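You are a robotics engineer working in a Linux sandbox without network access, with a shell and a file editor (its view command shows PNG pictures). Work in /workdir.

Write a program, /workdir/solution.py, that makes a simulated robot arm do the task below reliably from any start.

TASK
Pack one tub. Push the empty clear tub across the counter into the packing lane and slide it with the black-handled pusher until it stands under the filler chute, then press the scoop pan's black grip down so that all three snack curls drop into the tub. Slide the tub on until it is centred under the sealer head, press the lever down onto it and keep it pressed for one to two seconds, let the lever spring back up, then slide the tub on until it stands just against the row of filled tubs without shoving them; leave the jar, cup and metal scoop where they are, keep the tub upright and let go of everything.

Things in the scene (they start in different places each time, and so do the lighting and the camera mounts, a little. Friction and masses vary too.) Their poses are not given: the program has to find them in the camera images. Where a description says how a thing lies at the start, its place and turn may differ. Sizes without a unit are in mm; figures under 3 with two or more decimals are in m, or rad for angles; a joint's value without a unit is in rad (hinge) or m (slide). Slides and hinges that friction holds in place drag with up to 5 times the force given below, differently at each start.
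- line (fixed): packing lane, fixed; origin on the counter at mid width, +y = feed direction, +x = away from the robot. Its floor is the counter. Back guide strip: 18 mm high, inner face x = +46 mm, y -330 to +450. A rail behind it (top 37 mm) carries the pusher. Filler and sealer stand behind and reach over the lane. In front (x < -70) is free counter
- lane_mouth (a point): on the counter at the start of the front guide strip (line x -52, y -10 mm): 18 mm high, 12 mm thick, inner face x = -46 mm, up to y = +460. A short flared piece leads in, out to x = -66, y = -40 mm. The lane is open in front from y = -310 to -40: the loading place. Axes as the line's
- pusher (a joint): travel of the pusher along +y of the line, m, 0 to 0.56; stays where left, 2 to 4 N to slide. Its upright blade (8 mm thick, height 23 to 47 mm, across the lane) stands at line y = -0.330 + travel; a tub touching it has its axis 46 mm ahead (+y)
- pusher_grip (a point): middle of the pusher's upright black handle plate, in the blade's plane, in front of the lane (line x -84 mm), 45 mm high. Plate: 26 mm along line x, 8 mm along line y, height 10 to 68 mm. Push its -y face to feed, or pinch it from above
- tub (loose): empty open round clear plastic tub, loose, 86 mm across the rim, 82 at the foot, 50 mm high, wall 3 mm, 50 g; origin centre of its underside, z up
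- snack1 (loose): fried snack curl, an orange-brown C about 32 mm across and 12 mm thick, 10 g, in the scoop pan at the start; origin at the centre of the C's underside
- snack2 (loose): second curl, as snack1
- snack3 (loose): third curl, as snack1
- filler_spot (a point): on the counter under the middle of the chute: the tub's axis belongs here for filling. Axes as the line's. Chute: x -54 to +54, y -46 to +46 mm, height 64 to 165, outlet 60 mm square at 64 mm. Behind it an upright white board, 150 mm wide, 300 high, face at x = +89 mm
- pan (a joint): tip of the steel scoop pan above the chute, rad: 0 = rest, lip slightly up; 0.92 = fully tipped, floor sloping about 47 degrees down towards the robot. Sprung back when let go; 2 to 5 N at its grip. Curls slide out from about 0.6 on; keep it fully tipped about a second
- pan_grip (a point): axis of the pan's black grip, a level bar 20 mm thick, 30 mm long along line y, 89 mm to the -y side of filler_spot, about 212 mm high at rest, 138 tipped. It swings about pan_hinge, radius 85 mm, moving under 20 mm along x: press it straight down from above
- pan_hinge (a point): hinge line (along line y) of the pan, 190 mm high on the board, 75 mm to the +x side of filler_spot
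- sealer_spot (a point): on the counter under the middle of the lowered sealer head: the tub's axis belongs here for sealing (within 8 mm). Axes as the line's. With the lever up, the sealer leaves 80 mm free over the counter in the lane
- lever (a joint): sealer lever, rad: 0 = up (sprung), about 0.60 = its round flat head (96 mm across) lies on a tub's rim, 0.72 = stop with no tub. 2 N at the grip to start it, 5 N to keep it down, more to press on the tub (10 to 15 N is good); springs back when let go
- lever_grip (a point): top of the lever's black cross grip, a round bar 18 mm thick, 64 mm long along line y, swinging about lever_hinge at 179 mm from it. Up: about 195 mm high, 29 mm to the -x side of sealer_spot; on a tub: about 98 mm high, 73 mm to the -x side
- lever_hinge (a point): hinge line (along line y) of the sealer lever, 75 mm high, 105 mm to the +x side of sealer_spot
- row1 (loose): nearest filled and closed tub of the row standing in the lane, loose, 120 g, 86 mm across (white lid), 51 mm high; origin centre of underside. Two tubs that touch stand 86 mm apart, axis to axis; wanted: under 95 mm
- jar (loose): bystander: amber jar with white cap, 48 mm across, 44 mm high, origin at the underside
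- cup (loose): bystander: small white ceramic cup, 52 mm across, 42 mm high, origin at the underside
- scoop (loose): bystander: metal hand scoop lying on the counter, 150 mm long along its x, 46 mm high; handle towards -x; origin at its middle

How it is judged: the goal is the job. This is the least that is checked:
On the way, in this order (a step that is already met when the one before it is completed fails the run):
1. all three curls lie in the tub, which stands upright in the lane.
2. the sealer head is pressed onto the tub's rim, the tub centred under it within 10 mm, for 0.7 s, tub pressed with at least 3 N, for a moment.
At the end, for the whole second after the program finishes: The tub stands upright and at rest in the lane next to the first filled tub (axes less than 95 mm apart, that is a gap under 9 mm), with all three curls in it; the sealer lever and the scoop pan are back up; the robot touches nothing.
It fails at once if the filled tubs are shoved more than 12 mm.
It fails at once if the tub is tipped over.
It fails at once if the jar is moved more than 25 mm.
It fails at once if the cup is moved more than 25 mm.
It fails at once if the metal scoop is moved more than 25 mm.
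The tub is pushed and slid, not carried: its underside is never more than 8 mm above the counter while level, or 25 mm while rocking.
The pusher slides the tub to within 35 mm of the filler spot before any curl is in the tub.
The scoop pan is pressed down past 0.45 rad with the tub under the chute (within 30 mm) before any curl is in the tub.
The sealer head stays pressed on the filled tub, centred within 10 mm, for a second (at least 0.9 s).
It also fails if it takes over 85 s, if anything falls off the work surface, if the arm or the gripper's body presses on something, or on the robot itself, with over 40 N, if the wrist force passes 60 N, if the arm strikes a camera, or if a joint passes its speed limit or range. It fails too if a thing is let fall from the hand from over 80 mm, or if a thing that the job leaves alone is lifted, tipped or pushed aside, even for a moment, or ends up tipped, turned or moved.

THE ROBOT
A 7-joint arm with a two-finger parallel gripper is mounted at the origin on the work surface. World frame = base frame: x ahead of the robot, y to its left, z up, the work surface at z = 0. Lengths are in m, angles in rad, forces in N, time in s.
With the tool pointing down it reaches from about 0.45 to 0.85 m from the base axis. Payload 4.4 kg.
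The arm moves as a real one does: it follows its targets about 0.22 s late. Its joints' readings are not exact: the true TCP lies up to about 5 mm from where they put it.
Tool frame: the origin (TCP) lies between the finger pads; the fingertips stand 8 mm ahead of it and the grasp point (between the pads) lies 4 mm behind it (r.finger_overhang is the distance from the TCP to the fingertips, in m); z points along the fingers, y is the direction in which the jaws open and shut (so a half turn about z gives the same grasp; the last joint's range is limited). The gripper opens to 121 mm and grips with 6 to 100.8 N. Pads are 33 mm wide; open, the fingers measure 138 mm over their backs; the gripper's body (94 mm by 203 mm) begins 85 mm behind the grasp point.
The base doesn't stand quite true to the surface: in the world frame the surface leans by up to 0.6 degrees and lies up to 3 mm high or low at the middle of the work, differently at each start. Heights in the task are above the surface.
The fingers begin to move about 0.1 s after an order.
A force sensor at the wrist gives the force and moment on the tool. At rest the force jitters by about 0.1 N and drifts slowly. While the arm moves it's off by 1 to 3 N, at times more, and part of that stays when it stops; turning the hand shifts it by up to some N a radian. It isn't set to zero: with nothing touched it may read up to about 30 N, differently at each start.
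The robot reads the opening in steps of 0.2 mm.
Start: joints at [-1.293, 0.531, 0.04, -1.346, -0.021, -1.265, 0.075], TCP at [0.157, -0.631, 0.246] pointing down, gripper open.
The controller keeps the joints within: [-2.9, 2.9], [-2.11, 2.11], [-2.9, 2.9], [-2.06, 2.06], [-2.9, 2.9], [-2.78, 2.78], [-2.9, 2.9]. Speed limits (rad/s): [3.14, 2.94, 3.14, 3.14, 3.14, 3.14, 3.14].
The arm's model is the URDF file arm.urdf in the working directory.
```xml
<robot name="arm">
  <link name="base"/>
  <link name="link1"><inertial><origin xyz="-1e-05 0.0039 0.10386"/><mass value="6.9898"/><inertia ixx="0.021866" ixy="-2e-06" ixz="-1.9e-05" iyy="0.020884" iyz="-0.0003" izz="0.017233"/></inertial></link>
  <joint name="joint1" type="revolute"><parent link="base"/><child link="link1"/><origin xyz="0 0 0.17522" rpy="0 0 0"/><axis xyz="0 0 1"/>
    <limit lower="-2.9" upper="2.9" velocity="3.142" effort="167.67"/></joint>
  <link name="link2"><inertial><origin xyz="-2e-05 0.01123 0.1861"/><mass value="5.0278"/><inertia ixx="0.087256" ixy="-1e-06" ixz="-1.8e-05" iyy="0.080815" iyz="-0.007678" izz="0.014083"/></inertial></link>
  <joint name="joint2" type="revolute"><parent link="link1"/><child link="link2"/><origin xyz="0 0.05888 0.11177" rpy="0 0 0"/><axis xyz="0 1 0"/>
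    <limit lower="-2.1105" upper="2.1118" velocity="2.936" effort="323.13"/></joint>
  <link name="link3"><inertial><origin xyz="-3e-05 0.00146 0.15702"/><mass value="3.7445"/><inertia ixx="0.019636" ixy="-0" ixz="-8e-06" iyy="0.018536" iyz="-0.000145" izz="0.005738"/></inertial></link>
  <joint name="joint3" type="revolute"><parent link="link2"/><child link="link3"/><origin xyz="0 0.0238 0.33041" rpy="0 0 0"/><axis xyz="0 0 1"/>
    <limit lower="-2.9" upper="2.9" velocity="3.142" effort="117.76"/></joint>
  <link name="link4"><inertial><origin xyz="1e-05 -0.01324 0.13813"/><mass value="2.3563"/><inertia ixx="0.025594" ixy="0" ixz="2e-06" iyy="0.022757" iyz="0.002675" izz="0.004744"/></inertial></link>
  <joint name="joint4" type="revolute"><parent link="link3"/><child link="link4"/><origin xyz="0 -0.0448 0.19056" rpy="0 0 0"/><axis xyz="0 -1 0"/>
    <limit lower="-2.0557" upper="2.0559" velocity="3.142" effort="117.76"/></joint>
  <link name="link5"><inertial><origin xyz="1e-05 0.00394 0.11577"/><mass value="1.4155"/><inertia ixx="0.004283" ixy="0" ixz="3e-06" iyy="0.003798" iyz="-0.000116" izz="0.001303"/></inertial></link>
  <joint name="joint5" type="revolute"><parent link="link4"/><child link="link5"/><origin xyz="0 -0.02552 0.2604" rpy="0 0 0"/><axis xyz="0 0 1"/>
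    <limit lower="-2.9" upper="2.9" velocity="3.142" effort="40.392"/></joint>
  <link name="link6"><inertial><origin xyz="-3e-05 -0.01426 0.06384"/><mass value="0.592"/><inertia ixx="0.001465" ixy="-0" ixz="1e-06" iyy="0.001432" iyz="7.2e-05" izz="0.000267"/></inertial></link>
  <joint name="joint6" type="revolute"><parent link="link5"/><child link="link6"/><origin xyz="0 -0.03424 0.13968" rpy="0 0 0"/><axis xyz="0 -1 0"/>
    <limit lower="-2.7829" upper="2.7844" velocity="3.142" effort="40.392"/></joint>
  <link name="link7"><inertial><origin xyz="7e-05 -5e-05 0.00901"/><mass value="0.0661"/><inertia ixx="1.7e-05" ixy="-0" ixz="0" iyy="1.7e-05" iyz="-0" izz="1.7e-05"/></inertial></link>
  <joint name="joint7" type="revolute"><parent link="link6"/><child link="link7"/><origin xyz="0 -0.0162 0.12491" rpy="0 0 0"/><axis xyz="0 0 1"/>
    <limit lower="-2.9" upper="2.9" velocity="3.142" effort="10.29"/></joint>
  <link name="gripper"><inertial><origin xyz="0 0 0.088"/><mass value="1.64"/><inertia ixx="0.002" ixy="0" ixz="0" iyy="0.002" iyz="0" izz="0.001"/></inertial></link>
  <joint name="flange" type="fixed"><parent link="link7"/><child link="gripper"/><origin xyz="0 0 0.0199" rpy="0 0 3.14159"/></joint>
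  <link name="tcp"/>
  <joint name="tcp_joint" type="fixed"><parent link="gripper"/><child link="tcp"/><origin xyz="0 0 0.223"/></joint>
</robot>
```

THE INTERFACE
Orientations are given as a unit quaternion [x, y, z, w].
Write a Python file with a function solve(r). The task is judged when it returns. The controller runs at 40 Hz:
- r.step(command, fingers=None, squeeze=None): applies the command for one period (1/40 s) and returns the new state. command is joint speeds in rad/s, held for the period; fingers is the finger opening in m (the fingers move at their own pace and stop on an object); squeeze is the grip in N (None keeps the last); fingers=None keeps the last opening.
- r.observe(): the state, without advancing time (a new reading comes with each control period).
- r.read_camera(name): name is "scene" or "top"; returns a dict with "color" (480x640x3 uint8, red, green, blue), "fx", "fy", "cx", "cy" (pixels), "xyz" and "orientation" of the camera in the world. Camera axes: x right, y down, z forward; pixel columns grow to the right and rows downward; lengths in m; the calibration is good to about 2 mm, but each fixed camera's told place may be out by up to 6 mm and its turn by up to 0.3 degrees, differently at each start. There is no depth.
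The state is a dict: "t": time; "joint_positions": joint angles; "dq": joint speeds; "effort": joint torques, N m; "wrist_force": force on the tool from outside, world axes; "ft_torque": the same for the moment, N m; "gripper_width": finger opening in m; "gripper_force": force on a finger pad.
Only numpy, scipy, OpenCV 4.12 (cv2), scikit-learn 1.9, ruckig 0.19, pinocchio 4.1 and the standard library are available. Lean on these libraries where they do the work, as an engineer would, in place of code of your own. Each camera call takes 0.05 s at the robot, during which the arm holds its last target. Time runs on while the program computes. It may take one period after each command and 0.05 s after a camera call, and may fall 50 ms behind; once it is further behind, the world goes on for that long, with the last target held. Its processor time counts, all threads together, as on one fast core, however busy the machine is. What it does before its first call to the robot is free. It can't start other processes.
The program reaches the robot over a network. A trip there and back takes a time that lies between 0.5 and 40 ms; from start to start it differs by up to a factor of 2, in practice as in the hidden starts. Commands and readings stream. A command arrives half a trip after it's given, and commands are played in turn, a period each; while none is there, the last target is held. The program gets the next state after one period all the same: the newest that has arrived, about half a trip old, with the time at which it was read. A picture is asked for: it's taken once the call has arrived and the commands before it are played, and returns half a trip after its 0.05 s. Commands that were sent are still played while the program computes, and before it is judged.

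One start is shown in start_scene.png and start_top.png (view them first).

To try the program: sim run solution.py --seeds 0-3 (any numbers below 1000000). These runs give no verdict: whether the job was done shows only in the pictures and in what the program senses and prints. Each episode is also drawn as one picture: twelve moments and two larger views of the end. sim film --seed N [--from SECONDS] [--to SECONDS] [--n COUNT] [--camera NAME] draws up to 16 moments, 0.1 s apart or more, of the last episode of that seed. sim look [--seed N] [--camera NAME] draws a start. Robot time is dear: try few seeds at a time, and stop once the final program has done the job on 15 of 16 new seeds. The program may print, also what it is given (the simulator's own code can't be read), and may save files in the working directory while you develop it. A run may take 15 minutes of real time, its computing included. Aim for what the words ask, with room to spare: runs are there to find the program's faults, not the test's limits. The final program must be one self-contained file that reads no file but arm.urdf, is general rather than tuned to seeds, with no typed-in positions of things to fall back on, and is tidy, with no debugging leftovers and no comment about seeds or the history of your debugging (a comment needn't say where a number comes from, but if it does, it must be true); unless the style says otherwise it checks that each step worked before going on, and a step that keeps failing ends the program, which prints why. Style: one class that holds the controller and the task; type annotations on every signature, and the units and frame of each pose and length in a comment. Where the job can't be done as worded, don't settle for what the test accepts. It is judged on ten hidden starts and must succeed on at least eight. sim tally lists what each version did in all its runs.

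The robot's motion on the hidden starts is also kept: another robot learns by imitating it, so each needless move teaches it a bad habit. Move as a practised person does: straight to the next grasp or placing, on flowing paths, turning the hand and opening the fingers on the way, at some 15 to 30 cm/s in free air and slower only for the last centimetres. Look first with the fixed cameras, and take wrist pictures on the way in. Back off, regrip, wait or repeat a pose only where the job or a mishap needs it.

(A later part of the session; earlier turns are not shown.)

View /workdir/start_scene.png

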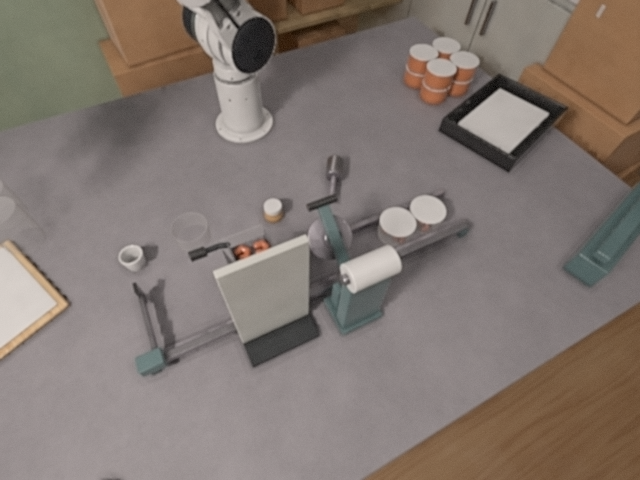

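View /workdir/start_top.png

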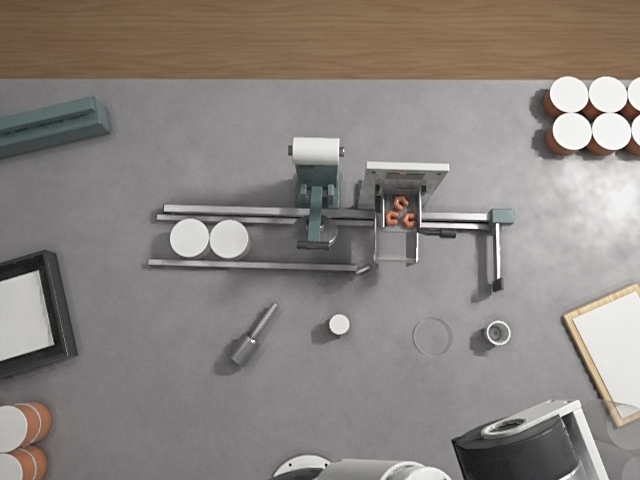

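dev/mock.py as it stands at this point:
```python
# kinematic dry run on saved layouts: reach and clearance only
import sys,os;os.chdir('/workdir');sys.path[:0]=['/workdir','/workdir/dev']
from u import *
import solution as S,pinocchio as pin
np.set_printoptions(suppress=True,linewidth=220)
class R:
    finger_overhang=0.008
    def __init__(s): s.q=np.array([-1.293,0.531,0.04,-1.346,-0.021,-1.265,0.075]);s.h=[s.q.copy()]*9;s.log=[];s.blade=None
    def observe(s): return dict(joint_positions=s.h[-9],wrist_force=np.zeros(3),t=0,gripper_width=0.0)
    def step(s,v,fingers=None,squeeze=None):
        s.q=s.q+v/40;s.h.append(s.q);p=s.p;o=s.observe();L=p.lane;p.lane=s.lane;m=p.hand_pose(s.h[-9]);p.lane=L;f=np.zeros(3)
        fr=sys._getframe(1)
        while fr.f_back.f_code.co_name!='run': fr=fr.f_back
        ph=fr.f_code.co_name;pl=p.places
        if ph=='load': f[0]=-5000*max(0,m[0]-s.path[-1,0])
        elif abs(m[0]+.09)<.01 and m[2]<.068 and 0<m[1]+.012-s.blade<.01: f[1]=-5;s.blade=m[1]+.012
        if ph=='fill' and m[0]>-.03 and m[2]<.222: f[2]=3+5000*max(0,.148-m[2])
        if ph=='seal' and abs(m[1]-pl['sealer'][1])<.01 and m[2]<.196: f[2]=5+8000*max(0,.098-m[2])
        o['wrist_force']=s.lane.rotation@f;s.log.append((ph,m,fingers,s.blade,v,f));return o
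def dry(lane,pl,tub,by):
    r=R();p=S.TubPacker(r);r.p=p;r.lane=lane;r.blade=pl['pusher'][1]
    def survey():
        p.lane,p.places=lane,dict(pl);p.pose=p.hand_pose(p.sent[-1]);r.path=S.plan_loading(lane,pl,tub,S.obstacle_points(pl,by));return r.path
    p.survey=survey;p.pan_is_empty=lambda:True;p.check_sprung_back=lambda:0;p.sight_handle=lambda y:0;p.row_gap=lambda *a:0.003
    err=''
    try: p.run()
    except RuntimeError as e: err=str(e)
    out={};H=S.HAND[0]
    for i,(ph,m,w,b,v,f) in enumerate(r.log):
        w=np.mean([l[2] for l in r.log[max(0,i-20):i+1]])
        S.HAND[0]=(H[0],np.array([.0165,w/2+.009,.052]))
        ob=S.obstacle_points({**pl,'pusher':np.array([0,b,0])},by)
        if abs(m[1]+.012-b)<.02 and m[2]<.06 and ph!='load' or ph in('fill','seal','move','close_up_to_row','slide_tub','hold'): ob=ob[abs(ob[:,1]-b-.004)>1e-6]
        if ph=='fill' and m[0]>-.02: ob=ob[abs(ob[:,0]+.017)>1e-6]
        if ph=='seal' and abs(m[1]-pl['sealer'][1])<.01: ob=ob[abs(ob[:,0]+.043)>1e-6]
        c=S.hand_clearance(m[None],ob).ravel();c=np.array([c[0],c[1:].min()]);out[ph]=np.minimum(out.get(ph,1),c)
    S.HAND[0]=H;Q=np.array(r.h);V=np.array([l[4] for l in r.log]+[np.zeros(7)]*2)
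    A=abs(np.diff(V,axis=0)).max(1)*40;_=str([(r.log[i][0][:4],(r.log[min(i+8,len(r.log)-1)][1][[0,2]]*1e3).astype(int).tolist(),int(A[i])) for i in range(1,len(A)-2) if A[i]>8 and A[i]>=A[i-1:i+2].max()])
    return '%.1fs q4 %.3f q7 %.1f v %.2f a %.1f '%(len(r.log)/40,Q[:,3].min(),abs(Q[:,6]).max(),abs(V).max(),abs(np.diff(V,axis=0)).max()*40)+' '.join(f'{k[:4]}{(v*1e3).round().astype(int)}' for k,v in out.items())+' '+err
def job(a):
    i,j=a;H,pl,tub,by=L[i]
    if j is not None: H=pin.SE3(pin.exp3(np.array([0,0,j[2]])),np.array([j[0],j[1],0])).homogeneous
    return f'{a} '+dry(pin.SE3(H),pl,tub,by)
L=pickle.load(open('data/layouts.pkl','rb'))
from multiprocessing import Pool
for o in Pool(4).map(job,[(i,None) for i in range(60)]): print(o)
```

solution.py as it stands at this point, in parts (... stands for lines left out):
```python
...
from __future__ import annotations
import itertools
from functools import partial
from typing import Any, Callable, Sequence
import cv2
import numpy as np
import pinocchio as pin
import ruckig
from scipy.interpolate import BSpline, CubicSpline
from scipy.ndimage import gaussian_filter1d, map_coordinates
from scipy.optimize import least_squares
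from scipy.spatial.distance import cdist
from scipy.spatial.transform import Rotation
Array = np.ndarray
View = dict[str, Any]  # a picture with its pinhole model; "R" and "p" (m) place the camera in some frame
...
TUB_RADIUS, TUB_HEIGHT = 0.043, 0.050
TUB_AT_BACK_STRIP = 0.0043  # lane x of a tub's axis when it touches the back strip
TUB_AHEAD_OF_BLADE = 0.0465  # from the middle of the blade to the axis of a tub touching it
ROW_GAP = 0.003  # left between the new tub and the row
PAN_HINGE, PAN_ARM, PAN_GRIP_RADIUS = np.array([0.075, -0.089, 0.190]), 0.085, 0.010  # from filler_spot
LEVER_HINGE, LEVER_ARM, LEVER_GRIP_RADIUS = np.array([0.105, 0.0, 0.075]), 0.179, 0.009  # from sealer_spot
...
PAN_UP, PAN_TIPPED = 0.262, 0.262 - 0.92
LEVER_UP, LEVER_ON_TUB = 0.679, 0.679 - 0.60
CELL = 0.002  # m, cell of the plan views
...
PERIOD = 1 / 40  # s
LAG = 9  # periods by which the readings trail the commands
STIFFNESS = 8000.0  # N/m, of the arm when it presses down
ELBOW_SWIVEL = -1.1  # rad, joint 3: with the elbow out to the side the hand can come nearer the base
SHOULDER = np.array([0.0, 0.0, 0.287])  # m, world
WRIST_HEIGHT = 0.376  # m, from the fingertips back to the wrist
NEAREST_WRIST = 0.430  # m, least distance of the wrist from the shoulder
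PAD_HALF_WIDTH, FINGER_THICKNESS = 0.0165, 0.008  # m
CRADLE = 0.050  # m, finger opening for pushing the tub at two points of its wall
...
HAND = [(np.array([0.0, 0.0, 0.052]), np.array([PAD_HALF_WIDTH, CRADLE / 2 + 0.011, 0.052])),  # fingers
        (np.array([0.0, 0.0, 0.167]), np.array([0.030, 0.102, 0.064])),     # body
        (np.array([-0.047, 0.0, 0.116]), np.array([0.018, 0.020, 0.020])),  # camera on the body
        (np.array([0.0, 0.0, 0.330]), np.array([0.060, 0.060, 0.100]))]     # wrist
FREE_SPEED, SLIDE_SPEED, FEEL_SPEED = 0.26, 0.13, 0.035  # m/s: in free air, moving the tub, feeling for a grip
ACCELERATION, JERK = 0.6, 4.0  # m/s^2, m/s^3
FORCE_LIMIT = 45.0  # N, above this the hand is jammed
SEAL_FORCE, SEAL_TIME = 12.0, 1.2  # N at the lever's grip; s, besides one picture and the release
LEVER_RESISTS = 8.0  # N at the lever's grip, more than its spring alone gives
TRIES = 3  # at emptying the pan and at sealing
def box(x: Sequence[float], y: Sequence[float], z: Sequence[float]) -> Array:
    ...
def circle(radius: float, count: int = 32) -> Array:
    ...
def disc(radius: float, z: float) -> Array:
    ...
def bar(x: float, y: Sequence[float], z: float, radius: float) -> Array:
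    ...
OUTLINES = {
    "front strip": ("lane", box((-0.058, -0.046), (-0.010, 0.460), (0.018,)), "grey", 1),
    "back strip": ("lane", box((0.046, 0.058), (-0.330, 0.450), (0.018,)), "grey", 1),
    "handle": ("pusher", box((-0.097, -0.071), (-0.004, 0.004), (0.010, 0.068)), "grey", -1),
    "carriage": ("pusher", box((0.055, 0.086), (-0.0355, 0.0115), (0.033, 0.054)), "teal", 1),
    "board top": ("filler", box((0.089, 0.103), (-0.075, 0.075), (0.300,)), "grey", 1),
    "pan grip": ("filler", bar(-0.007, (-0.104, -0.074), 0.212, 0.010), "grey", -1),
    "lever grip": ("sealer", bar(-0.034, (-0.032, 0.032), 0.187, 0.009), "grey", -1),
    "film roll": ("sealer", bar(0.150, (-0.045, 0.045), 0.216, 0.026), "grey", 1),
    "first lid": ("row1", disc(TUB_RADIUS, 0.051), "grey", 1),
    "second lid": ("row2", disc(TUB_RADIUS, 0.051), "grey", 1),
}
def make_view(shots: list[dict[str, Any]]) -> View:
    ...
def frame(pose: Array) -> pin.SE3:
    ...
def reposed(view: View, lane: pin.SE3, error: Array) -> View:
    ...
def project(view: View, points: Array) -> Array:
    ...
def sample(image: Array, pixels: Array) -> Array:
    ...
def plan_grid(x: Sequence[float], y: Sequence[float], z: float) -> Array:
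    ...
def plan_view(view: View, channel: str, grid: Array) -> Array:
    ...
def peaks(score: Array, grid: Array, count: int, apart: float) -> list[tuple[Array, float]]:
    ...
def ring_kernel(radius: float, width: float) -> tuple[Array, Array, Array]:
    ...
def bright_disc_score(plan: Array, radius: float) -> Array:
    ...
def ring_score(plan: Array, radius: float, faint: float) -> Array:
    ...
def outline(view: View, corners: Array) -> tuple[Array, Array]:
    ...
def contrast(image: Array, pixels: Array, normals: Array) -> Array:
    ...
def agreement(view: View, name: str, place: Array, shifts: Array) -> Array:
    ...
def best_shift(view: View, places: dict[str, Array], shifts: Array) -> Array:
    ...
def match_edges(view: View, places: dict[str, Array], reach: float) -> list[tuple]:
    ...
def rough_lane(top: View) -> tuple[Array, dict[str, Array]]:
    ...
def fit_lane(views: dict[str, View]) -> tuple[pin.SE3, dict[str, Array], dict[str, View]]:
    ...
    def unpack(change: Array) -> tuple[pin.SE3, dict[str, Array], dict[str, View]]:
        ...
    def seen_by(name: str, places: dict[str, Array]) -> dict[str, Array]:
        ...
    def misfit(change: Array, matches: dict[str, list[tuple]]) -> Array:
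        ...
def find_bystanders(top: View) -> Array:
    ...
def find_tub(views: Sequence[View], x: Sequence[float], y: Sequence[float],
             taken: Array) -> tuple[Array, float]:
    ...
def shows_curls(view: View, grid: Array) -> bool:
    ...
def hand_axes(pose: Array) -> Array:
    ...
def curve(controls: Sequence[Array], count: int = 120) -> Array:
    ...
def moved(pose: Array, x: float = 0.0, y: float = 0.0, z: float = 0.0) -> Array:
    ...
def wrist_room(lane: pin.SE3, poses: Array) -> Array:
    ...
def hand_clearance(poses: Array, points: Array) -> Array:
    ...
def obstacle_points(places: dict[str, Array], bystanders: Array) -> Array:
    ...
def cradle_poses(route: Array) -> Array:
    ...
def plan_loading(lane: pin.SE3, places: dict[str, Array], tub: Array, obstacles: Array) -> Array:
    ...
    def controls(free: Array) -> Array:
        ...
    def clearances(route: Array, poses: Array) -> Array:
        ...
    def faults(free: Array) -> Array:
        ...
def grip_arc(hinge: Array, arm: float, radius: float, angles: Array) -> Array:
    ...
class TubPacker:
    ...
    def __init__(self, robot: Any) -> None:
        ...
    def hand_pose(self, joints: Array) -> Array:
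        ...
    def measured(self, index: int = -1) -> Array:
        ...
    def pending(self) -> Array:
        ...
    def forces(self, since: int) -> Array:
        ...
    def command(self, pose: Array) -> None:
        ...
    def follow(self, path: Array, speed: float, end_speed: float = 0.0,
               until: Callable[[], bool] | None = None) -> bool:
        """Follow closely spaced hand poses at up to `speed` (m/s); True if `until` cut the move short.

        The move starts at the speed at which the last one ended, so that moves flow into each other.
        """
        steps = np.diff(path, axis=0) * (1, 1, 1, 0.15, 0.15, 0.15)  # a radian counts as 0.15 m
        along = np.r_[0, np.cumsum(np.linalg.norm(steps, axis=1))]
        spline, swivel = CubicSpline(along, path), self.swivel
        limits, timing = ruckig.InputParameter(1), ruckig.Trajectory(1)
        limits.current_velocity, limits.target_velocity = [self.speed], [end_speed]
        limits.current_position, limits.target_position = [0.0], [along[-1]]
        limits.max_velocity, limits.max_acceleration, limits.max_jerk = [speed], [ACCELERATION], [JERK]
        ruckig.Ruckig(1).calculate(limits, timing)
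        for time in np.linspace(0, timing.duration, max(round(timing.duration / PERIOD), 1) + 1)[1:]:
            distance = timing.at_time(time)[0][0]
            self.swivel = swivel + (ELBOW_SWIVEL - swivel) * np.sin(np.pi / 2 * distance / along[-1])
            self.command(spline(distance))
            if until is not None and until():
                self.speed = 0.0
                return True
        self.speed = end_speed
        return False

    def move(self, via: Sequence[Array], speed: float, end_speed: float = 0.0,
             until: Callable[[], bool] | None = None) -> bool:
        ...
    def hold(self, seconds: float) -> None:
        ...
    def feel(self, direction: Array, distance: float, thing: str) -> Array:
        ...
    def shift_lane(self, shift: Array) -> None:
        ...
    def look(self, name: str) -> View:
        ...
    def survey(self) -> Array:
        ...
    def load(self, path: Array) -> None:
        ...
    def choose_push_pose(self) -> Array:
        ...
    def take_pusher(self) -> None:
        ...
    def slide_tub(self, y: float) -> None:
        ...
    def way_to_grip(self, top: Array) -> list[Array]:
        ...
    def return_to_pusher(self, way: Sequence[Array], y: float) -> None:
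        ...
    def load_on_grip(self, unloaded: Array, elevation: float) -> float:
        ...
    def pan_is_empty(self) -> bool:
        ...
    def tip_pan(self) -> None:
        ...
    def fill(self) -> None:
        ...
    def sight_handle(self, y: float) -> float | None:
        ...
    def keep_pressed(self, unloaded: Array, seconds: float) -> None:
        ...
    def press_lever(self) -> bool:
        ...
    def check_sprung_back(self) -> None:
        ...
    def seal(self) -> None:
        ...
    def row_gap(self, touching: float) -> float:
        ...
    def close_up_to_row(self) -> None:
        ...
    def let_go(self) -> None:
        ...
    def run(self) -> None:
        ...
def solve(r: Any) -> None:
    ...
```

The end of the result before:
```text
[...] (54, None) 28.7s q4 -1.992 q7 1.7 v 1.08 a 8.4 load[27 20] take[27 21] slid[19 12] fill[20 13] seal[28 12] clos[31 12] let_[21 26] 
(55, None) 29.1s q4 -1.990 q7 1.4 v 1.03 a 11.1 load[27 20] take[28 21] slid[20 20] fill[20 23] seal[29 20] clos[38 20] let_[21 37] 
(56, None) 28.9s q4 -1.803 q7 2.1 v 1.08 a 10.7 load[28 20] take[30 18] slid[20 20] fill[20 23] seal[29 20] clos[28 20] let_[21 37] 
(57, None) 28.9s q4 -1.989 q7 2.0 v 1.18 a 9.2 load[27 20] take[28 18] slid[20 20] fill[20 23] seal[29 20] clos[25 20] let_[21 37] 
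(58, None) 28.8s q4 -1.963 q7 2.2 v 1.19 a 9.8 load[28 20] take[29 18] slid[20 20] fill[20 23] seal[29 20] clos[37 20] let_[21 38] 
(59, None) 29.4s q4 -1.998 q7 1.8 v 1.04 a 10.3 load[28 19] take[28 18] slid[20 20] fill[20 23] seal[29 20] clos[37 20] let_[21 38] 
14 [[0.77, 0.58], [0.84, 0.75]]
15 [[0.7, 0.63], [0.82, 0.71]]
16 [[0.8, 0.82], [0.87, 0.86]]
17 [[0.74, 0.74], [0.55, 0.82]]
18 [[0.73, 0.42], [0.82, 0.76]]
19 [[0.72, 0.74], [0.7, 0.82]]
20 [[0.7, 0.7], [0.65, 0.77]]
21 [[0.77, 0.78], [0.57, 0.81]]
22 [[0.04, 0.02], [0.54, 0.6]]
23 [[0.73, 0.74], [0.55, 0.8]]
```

```bash
cd /workdir; python3 - <<'E'
s=open('dev/mock.py').read()
s=s.replace("    return '%.1fs q4","    k=Q[:,3].argmin();p.lane=lane;hp=p.hand_pose(Q[k]);err+=f' @{k/40:.1f}s {(hp*1e3).round()} room {S.wrist_room(lane,hp[None])[0]*1e3:.0f}'\n    return '%.1fs q4")
open('dev/mock.py','w').write(s)
E
export OMP_NUM_THREADS=1 OPENBLAS_NUM_THREADS=1; python3 dev/mock.py | grep '^(' | sed 's/q7.*let_//' | sort -k5 -n | head -8
```

```text
(20, None) 31.8s q4 -2.044 [21 37]  @2.5s [ -287.  -210.   178. -1139.   -29.    82.] room 12
(23, None) 31.5s q4 -2.021 [21 38]  @2.6s [ -271.  -191.   177. -1098.    45.    92.] room 16
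(21, None) 31.7s q4 -2.018 [21 37]  @2.6s [ -263.  -195.   174. -1121.    45.    82.] room 17
(26, None) 31.4s q4 -2.009 [21 38]  @2.8s [ -278.  -145.   167. -1005.    47.    79.] room 15
(49, None) 31.6s q4 -1.999 [21 38]  @2.6s [ -286.  -117.   167. -1201.    16.    33.] room 19
(19, None) 31.4s q4 -1.998 [21 37]  @2.7s [-279. -139.  170. -960.   86.   63.] room 17
(59, None) 29.4s q4 -1.998 [21 38]  @3.0s [-264. -126.   32. -498.   46.  121.] room -8
(27, None) 29.3s q4 -1.997 [21 38]  @3.0s [-277. -157.   33. -156.   75.  137.] room -8
```

```bash
cd /workdir; python3 - <<'E'
s=open('dev/part2.py').read()
a="""            self.swivel = swivel + (ELBOW_SWIVEL - swivel) * np.sin(np.pi / 2 * distance / along[-1])
"""
assert a in s
s=s.replace(a,"""            swung = min(distance / min(along[-1], 0.5), 1)  # the elbow swings out during the first 0.5 m
            self.swivel = swivel + (ELBOW_SWIVEL - swivel) * np.sin(np.pi / 2 * swung)
""")
open('dev/part2.py','w').write(s)
E
cat dev/part1.py dev/part2.py > solution.py; export OMP_NUM_THREADS=1 OPENBLAS_NUM_THREADS=1; python3 dev/mock.py | grep '^(' > dev/m.txt; grep -c "let_" dev/m.txt; sed 's/q7.*let_//' dev/m.txt | sort -k5 -n | head -3; unset OMP_NUM_THREADS OPENBLAS_NUM_THREADS; sim run solution.py --seeds 500-507
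```

```text
60
(20, None) 31.8s q4 -2.007 [21 37]  @2.6s [ -280.  -185.   174. -1129.   -30.    86.] room 10
(27, None) 29.3s q4 -1.997 [21 38]  @3.0s [-277. -157.   33. -156.   75.  137.] room -8
(59, None) 29.4s q4 -1.997 [21 38]  @3.0s [-264. -126.   32. -498.   46.  121.] room -8
seed 500: ran (32.47 s, 0.36 s of it while the program computed)
  peaks (forces smoothed over 0.04 s; joint_speed as a share of its limit): {'wrist_N': 16.28, 'joint_speed': 0.31}
  printed:
    Lever held with 12.7 N.
    Pusher seen +1.0 mm from its place for sealing.
    Filled tub seen about 0 mm from the row.
seed 501: ran (31.51 s, 0.33 s of it while the program computed)
  peaks (forces smoothed over 0.04 s; joint_speed as a share of its limit): {'wrist_N': 15.69, 'joint_speed': 0.44}
  printed:
    Lever held with 12.7 N.
    Pusher seen +0.0 mm from its place for sealing.
    Filled tub seen about 2 mm from the row.
seed 502: ran (30.24 s, 0.42 s of it while the program computed)
  peaks (forces smoothed over 0.04 s; joint_speed as a share of its limit): {'wrist_N': 17.38, 'joint_speed': 0.5}
  printed:
    Lever held with 11.9 N.
    Pusher seen -0.5 mm from its place for sealing.
    Filled tub seen about 2 mm from the row.
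seed 503: ran (32.81 s, 0.56 s of it while the program computed)
  peaks (forces smoothed over 0.04 s; joint_speed as a share of its limit): {'wrist_N': 15.07, 'joint_speed': 0.3}
  printed:
    Lever held with 11.9 N.
    Pusher seen +0.5 mm from its place for sealing.
    Filled tub seen about 0 mm from the row.
seed 504: ran (34.96 s, 0.75 s of it while the program computed)
  peaks (forces smoothed over 0.04 s; joint_speed as a share of its limit): {'wrist_N': 15.44, 'joint_speed': 0.31}
  printed:
    Lever held with 12.6 N.
    Pusher seen +2.5 mm from its place for sealing.
    Filled tub seen about 2 mm from the row.
seed 505: ran (35.31 s, 0.5 s of it while the program computed)
  peaks (forces smoothed over 0.04 s; joint_speed as a share of its limit): {'wrist_N': 15.38, 'joint_speed': 0.3}
  printed:
    Lever held with 12.0 N.
    Pusher seen +0.5 mm from its place for sealing.
    Filled tub seen about 0 mm from the row.
seed 506: ran (32.12 s, 0.36 s of it while the program computed)
  peaks (forces smoothed over 0.04 s; joint_speed as a share of its limit): {'wrist_N': 15.43, 'joint_speed': 0.33}
  printed:
    Lever held with 12.5 N.
    Pusher seen +1.0 mm from its place for sealing.
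    Filled tub seen about 0 mm from the row.
seed 507: ran (34.61 s, 0.42 s of it while the program computed)
  peaks (forces smoothed over 0.04 s; joint_speed as a share of its limit): {'wrist_N': 15.61, 'joint_speed': 0.32}
  printed:
    Lever held with 12.0 N.
    Pusher seen +2.0 mm from its place for sealing.
    Filled tub seen about 0 mm from the row.
seed 500 drawn, picture: /workdir/pics/film_85_500.png
seed 501 drawn, picture: /workdir/pics/film_85_501.png
seed 502 drawn, picture: /workdir/pics/film_85_502.png
seed 503 drawn, picture: /workdir/pics/film_85_503.png
seed 504 drawn, picture: /workdir/pics/film_85_504.png
seed 505 drawn, picture: /workdir/pics/film_85_505.png
seed 506 drawn, picture: /workdir/pics/film_85_506.png
seed 507 drawn, picture: /workdir/pics/film_85_507.png
8 run
```

```bash
cd /workdir; sim run solution.py --seeds 508-515 | grep -v -e drawn -e printed; sim tally | tail -2; python3 - <<'E'
import cv2,glob,numpy as np
for k,r in enumerate((range(500,508),range(508,516))):
    o=[]
    for s in r:
        im=cv2.imread(glob.glob(f'pics/film_*_{s}.png')[0])[675:]
        a=cv2.resize(im[100:350,80:500],(706,420),interpolation=cv2.INTER_CUBIC)
        sc=im[:,600:].astype(int);m=(sc[...,2]-sc[...,1]>35)&(sc[...,2]>1.5*sc[...,1]);m[:170]=0;m[300:]=0;m[:,:290]=0;m[:,470:]=0
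        y,x=np.median(np.argwhere(m),0).astype(int)
        b=np.clip(cv2.resize(im[y-42:y+28,600+x-24:600+x+46],(420,420),interpolation=cv2.INTER_CUBIC)*1.4,0,255).astype(np.uint8)
        cv2.putText(a,str(s),(5,25),0,.9,(0,255,255),2);o.append(np.hstack([a,b]))
    cv2.imwrite(f'pics/end{k}.png',np.vstack([np.hstack(o[i:i+2]) for i in range(0,8,2)]))
E
```

View /workdir/pics/end0.png

View /workdir/pics/end1.png

```text
seed 508: ran (32.14 s, 0.49 s of it while the program computed)
  peaks (forces smoothed over 0.04 s; joint_speed as a share of its limit): {'wrist_N': 15.28, 'joint_speed': 0.34}
    Lever held with 11.9 N.
    Pusher seen +0.5 mm from its place for sealing.
    Filled tub seen about 2 mm from the row.
seed 509: ran (32.13 s, 0.32 s of it while the program computed)
  peaks (forces smoothed over 0.04 s; joint_speed as a share of its limit): {'wrist_N': 16.03, 'joint_speed': 0.31}
    Lever held with 12.5 N.
    Pusher seen +0.5 mm from its place for sealing.
    Filled tub seen about 0 mm from the row.
seed 510: ran (32.62 s, 0.54 s of it while the program computed)
  peaks (forces smoothed over 0.04 s; joint_speed as a share of its limit): {'wrist_N': 15.77, 'joint_speed': 0.4}
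    Lever held with 11.9 N.
    Pusher seen +0.5 mm from its place for sealing.
    Filled tub seen about 2 mm from the row.
seed 511: ran (34.38 s, 0.65 s of it while the program computed)
  peaks (forces smoothed over 0.04 s; joint_speed as a share of its limit): {'wrist_N': 16.56, 'joint_speed': 0.32}
    Lever held with 13.5 N.
    Pusher seen -1.0 mm from its place for sealing.
    Filled tub seen about 0 mm from the row.
seed 512: ran (32.32 s, 0.46 s of it while the program computed)
  peaks (forces smoothed over 0.04 s; joint_speed as a share of its limit): {'wrist_N': 15.99, 'joint_speed': 0.37}
    Lever held with 12.8 N.
    Pusher seen +1.0 mm from its place for sealing.
    Filled tub seen about 0 mm from the row.
seed 513: ran (32.36 s, 0.39 s of it while the program computed)
  peaks (forces smoothed over 0.04 s; joint_speed as a share of its limit): {'wrist_N': 15.31, 'joint_speed': 0.3}
    Lever held with 12.0 N.
    Pusher seen -0.5 mm from its place for sealing.
    Filled tub seen about 0 mm from the row.
seed 514: ran (31.73 s, 0.72 s of it while the program computed)
  peaks (forces smoothed over 0.04 s; joint_speed as a share of its limit): {'wrist_N': 16.64, 'joint_speed': 0.44}
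    Lever held with 12.3 N.
    Pusher seen +0.5 mm from its place for sealing.
    Filled tub seen about 0 mm from the row.
seed 515: ran (30.22 s, 0.45 s of it while the program computed)
  peaks (forces smoothed over 0.04 s; joint_speed as a share of its limit): {'wrist_N': 17.43, 'joint_speed': 0.34}
    Lever held with 11.5 N.
    Pusher seen +0.5 mm from its place for sealing.
    Filled tub seen about 0 mm from the row.
8 run
version 6, dev/dbg.py: 6 runs, on seeds 18-23; peak wrist force 19 N, highest fall 90 mm, largest shift of a thing to be left alone 0 mm
version 7, solution.py as it stands: 16 runs, on seeds 500-515; peak wrist force 17 N, highest fall 91 mm, largest shift of a thing to be left alone 0 mm
numpy/_core/fromnumeric.py:3860: RuntimeWarning: Mean of empty slice.
  return _methods._mean(a, axis=axis, dtype=dtype,
numpy/_core/_methods.py:136: RuntimeWarning: invalid value encountered in divide
  ret = um.true_divide(
<stdin>:8: RuntimeWarning: invalid value encountered in cast
<stdin>:9: RuntimeWarning: overflow encountered in scalar subtract
Traceback (most recent call last):
  File "<stdin>", line 9, in <module>
cv2.error: OpenCV(4.12.0) /io/opencv/modules/imgproc/src/resize.cpp:4208: error: (-215:Assertion failed) !ssize.empty() in function 'resize'
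```

```text
The path /workdir/pics/end0.png does not exist. Please provide a valid path.
```

```text
The path /workdir/pics/end1.png does not exist. Please provide a valid path.
```

```bash
cd /workdir; python3 - <<'E'
import cv2,glob,numpy as np
for k,r in enumerate((range(500,508),range(508,516))):
    o=[]
    for s in r:
        im=cv2.imread(glob.glob(f'pics/film_*_{s}.png')[0])[675:]
        a=cv2.resize(im[100:350,80:500],(638,380),interpolation=cv2.INTER_CUBIC)
        sc=im[:,600:].astype(np.float32);m=cv2.blur(sc[...,2]-sc[...,1],(15,15));m[:170]=0;m[290:]=0;m[:,:290]=0;m[:,470:]=0
        y,x=np.unravel_index(m.argmax(),m.shape)
        b=np.clip(cv2.resize(im[y-42:y+28,600+x-24:600+x+46],(380,380),interpolation=cv2.INTER_CUBIC)*1.5,0,255).astype(np.uint8)
        cv2.putText(a,str(s),(5,25),0,.9,(0,255,255),2);o.append(np.hstack([a,b]))
    cv2.imwrite(f'pics/end{k}.png',np.vstack([np.hstack(o[i:i+2]) for i in range(0,8,2)]))
E
```

View /workdir/pics/end0.png

View /workdir/pics/end1.png

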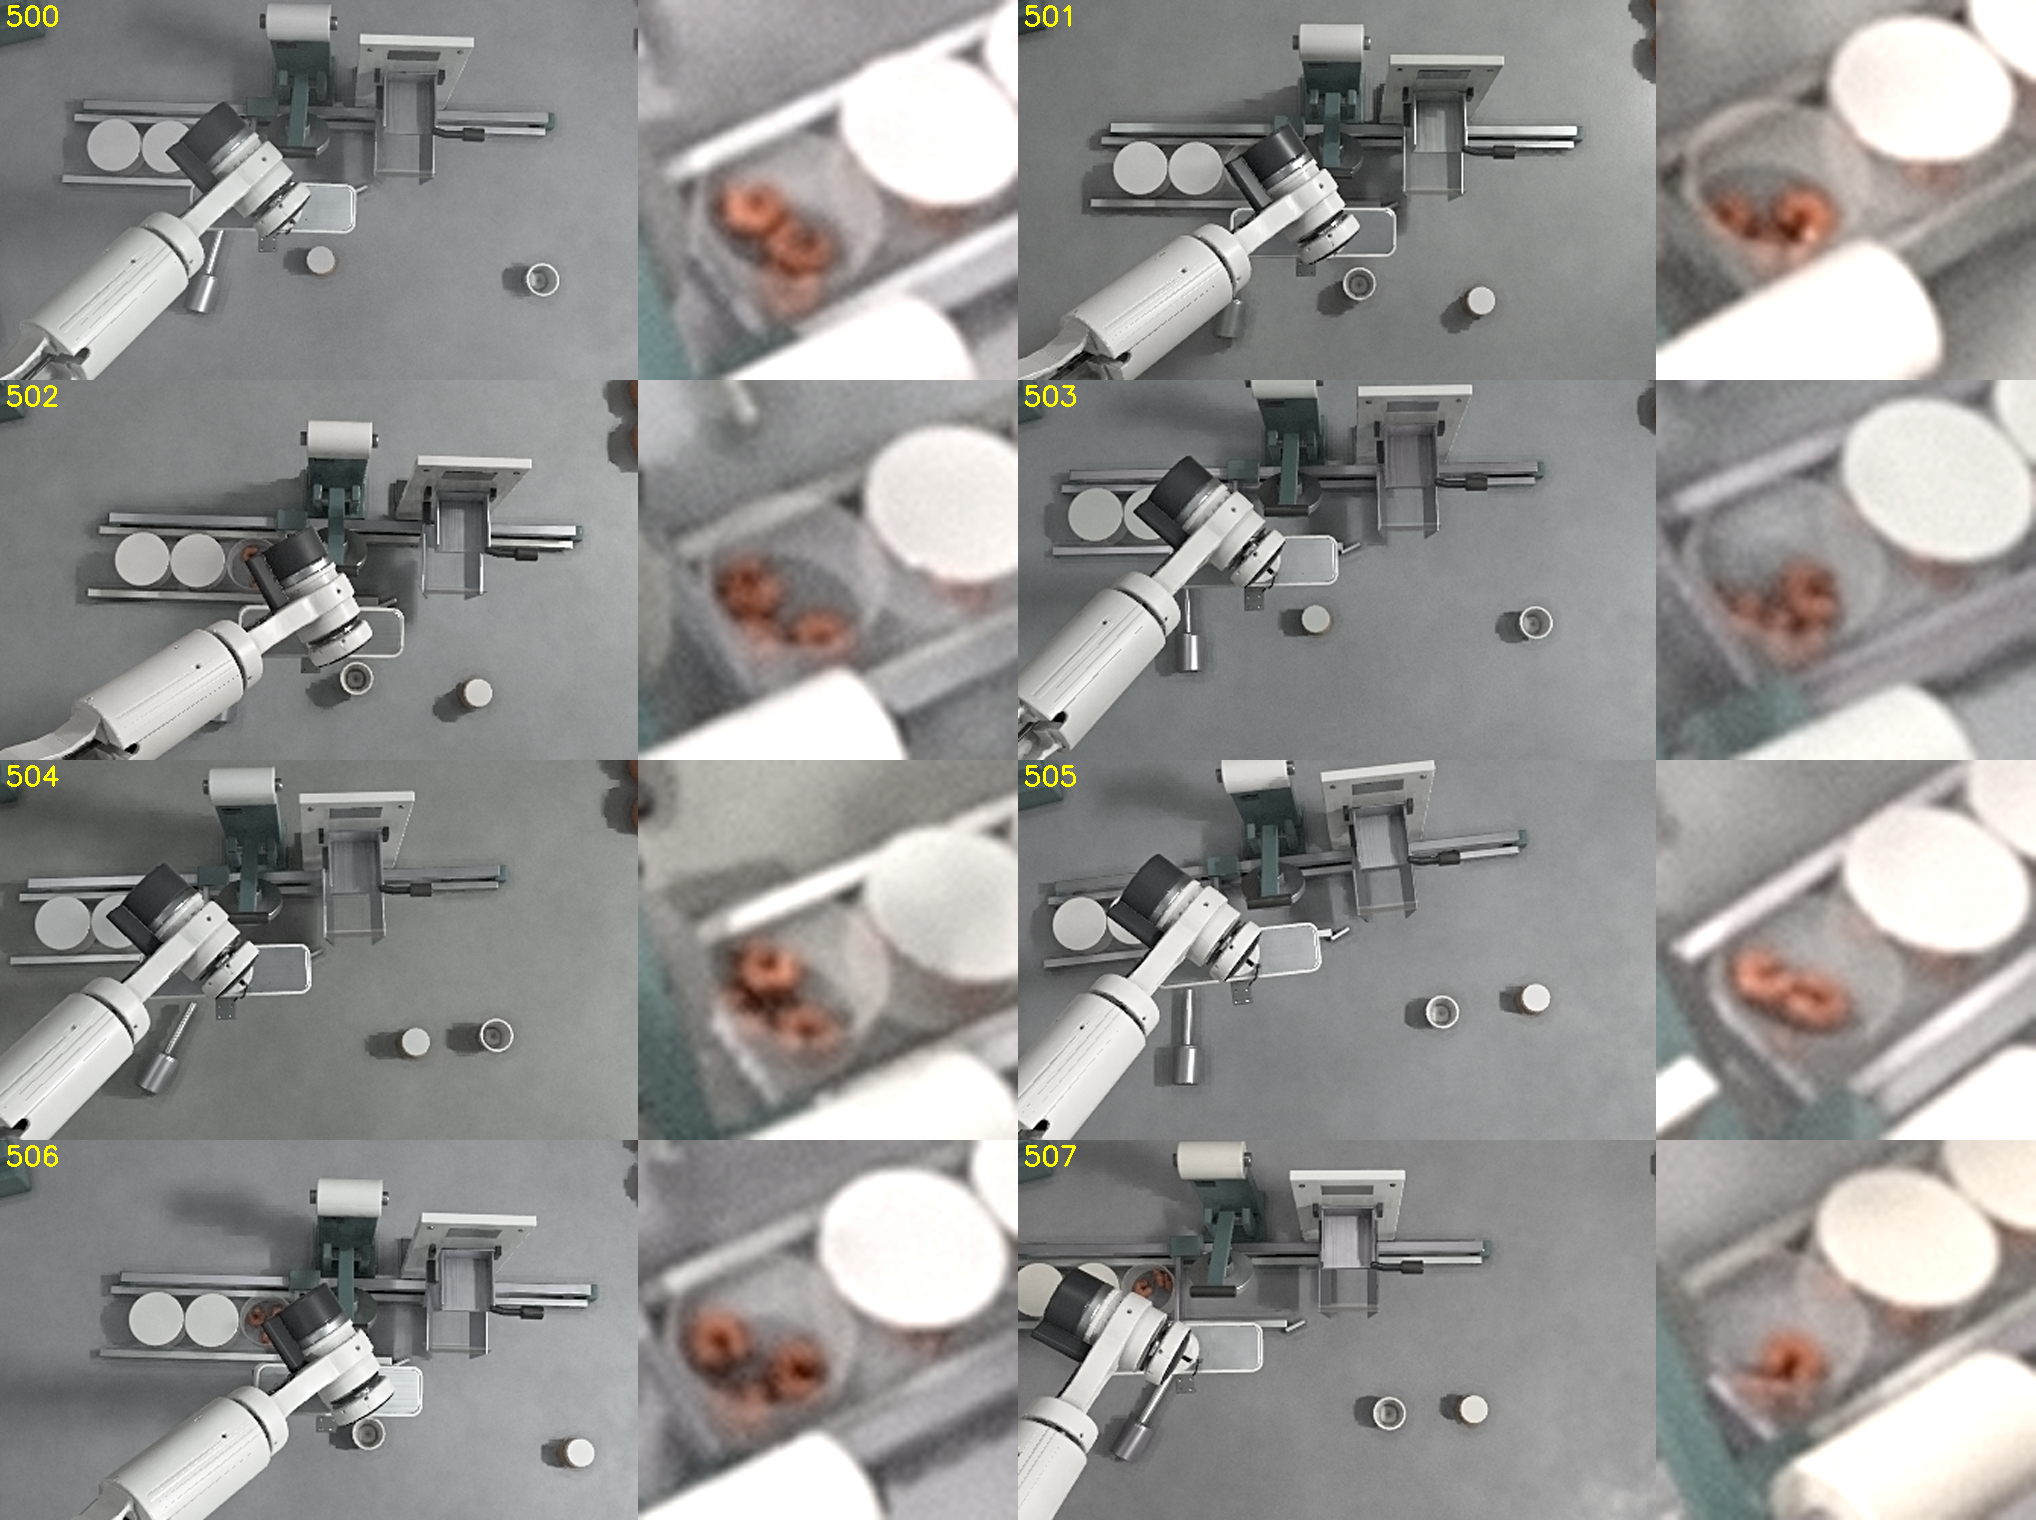

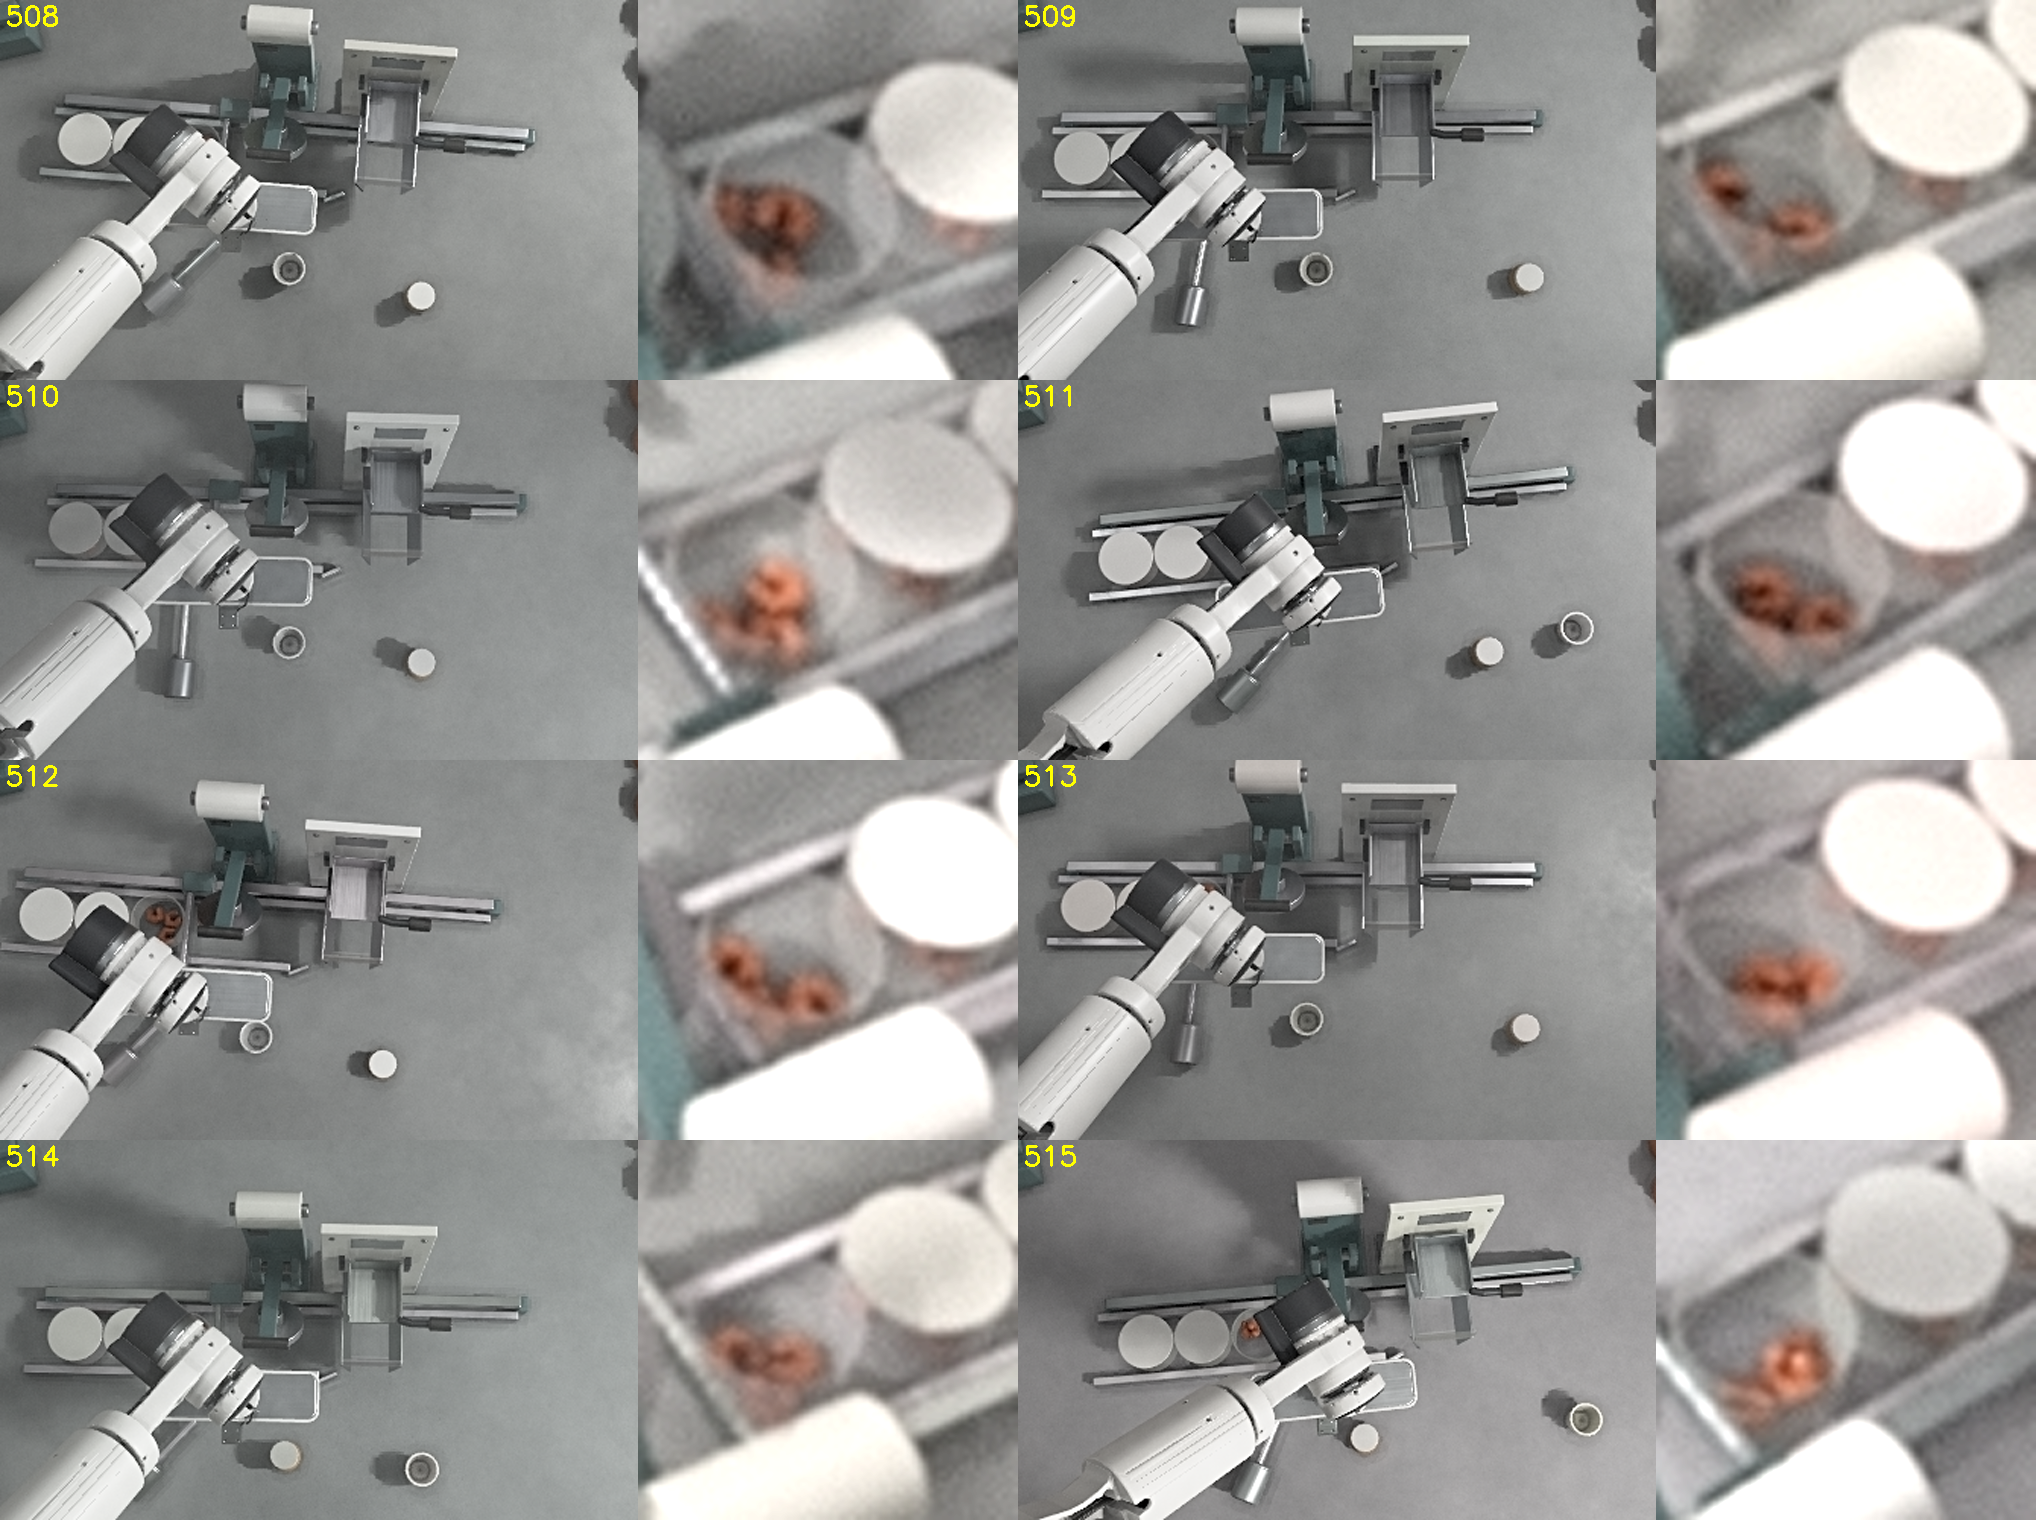

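```bash
cd /workdir; grep -n -i -E "dbg|seed|pickle|open\(|^class " solution.py; python3 - <<'E'
import ast
t=ast.parse(open('solution.py').read())
print('unannotated:',[f.name for f in ast.walk(t) if isinstance(f,ast.FunctionDef) and (f.returns is None or any(a.annotation is None and a.arg!='self' for a in f.args.args))])
E
sim tally | tail -1
```

```text
464:class TubPacker:
unannotated: []
version 7, solution.py as it stands: 16 runs, on seeds 500-515; peak wrist force 17 N, highest fall 91 mm, largest shift of a thing to be left alone 0 mm
```

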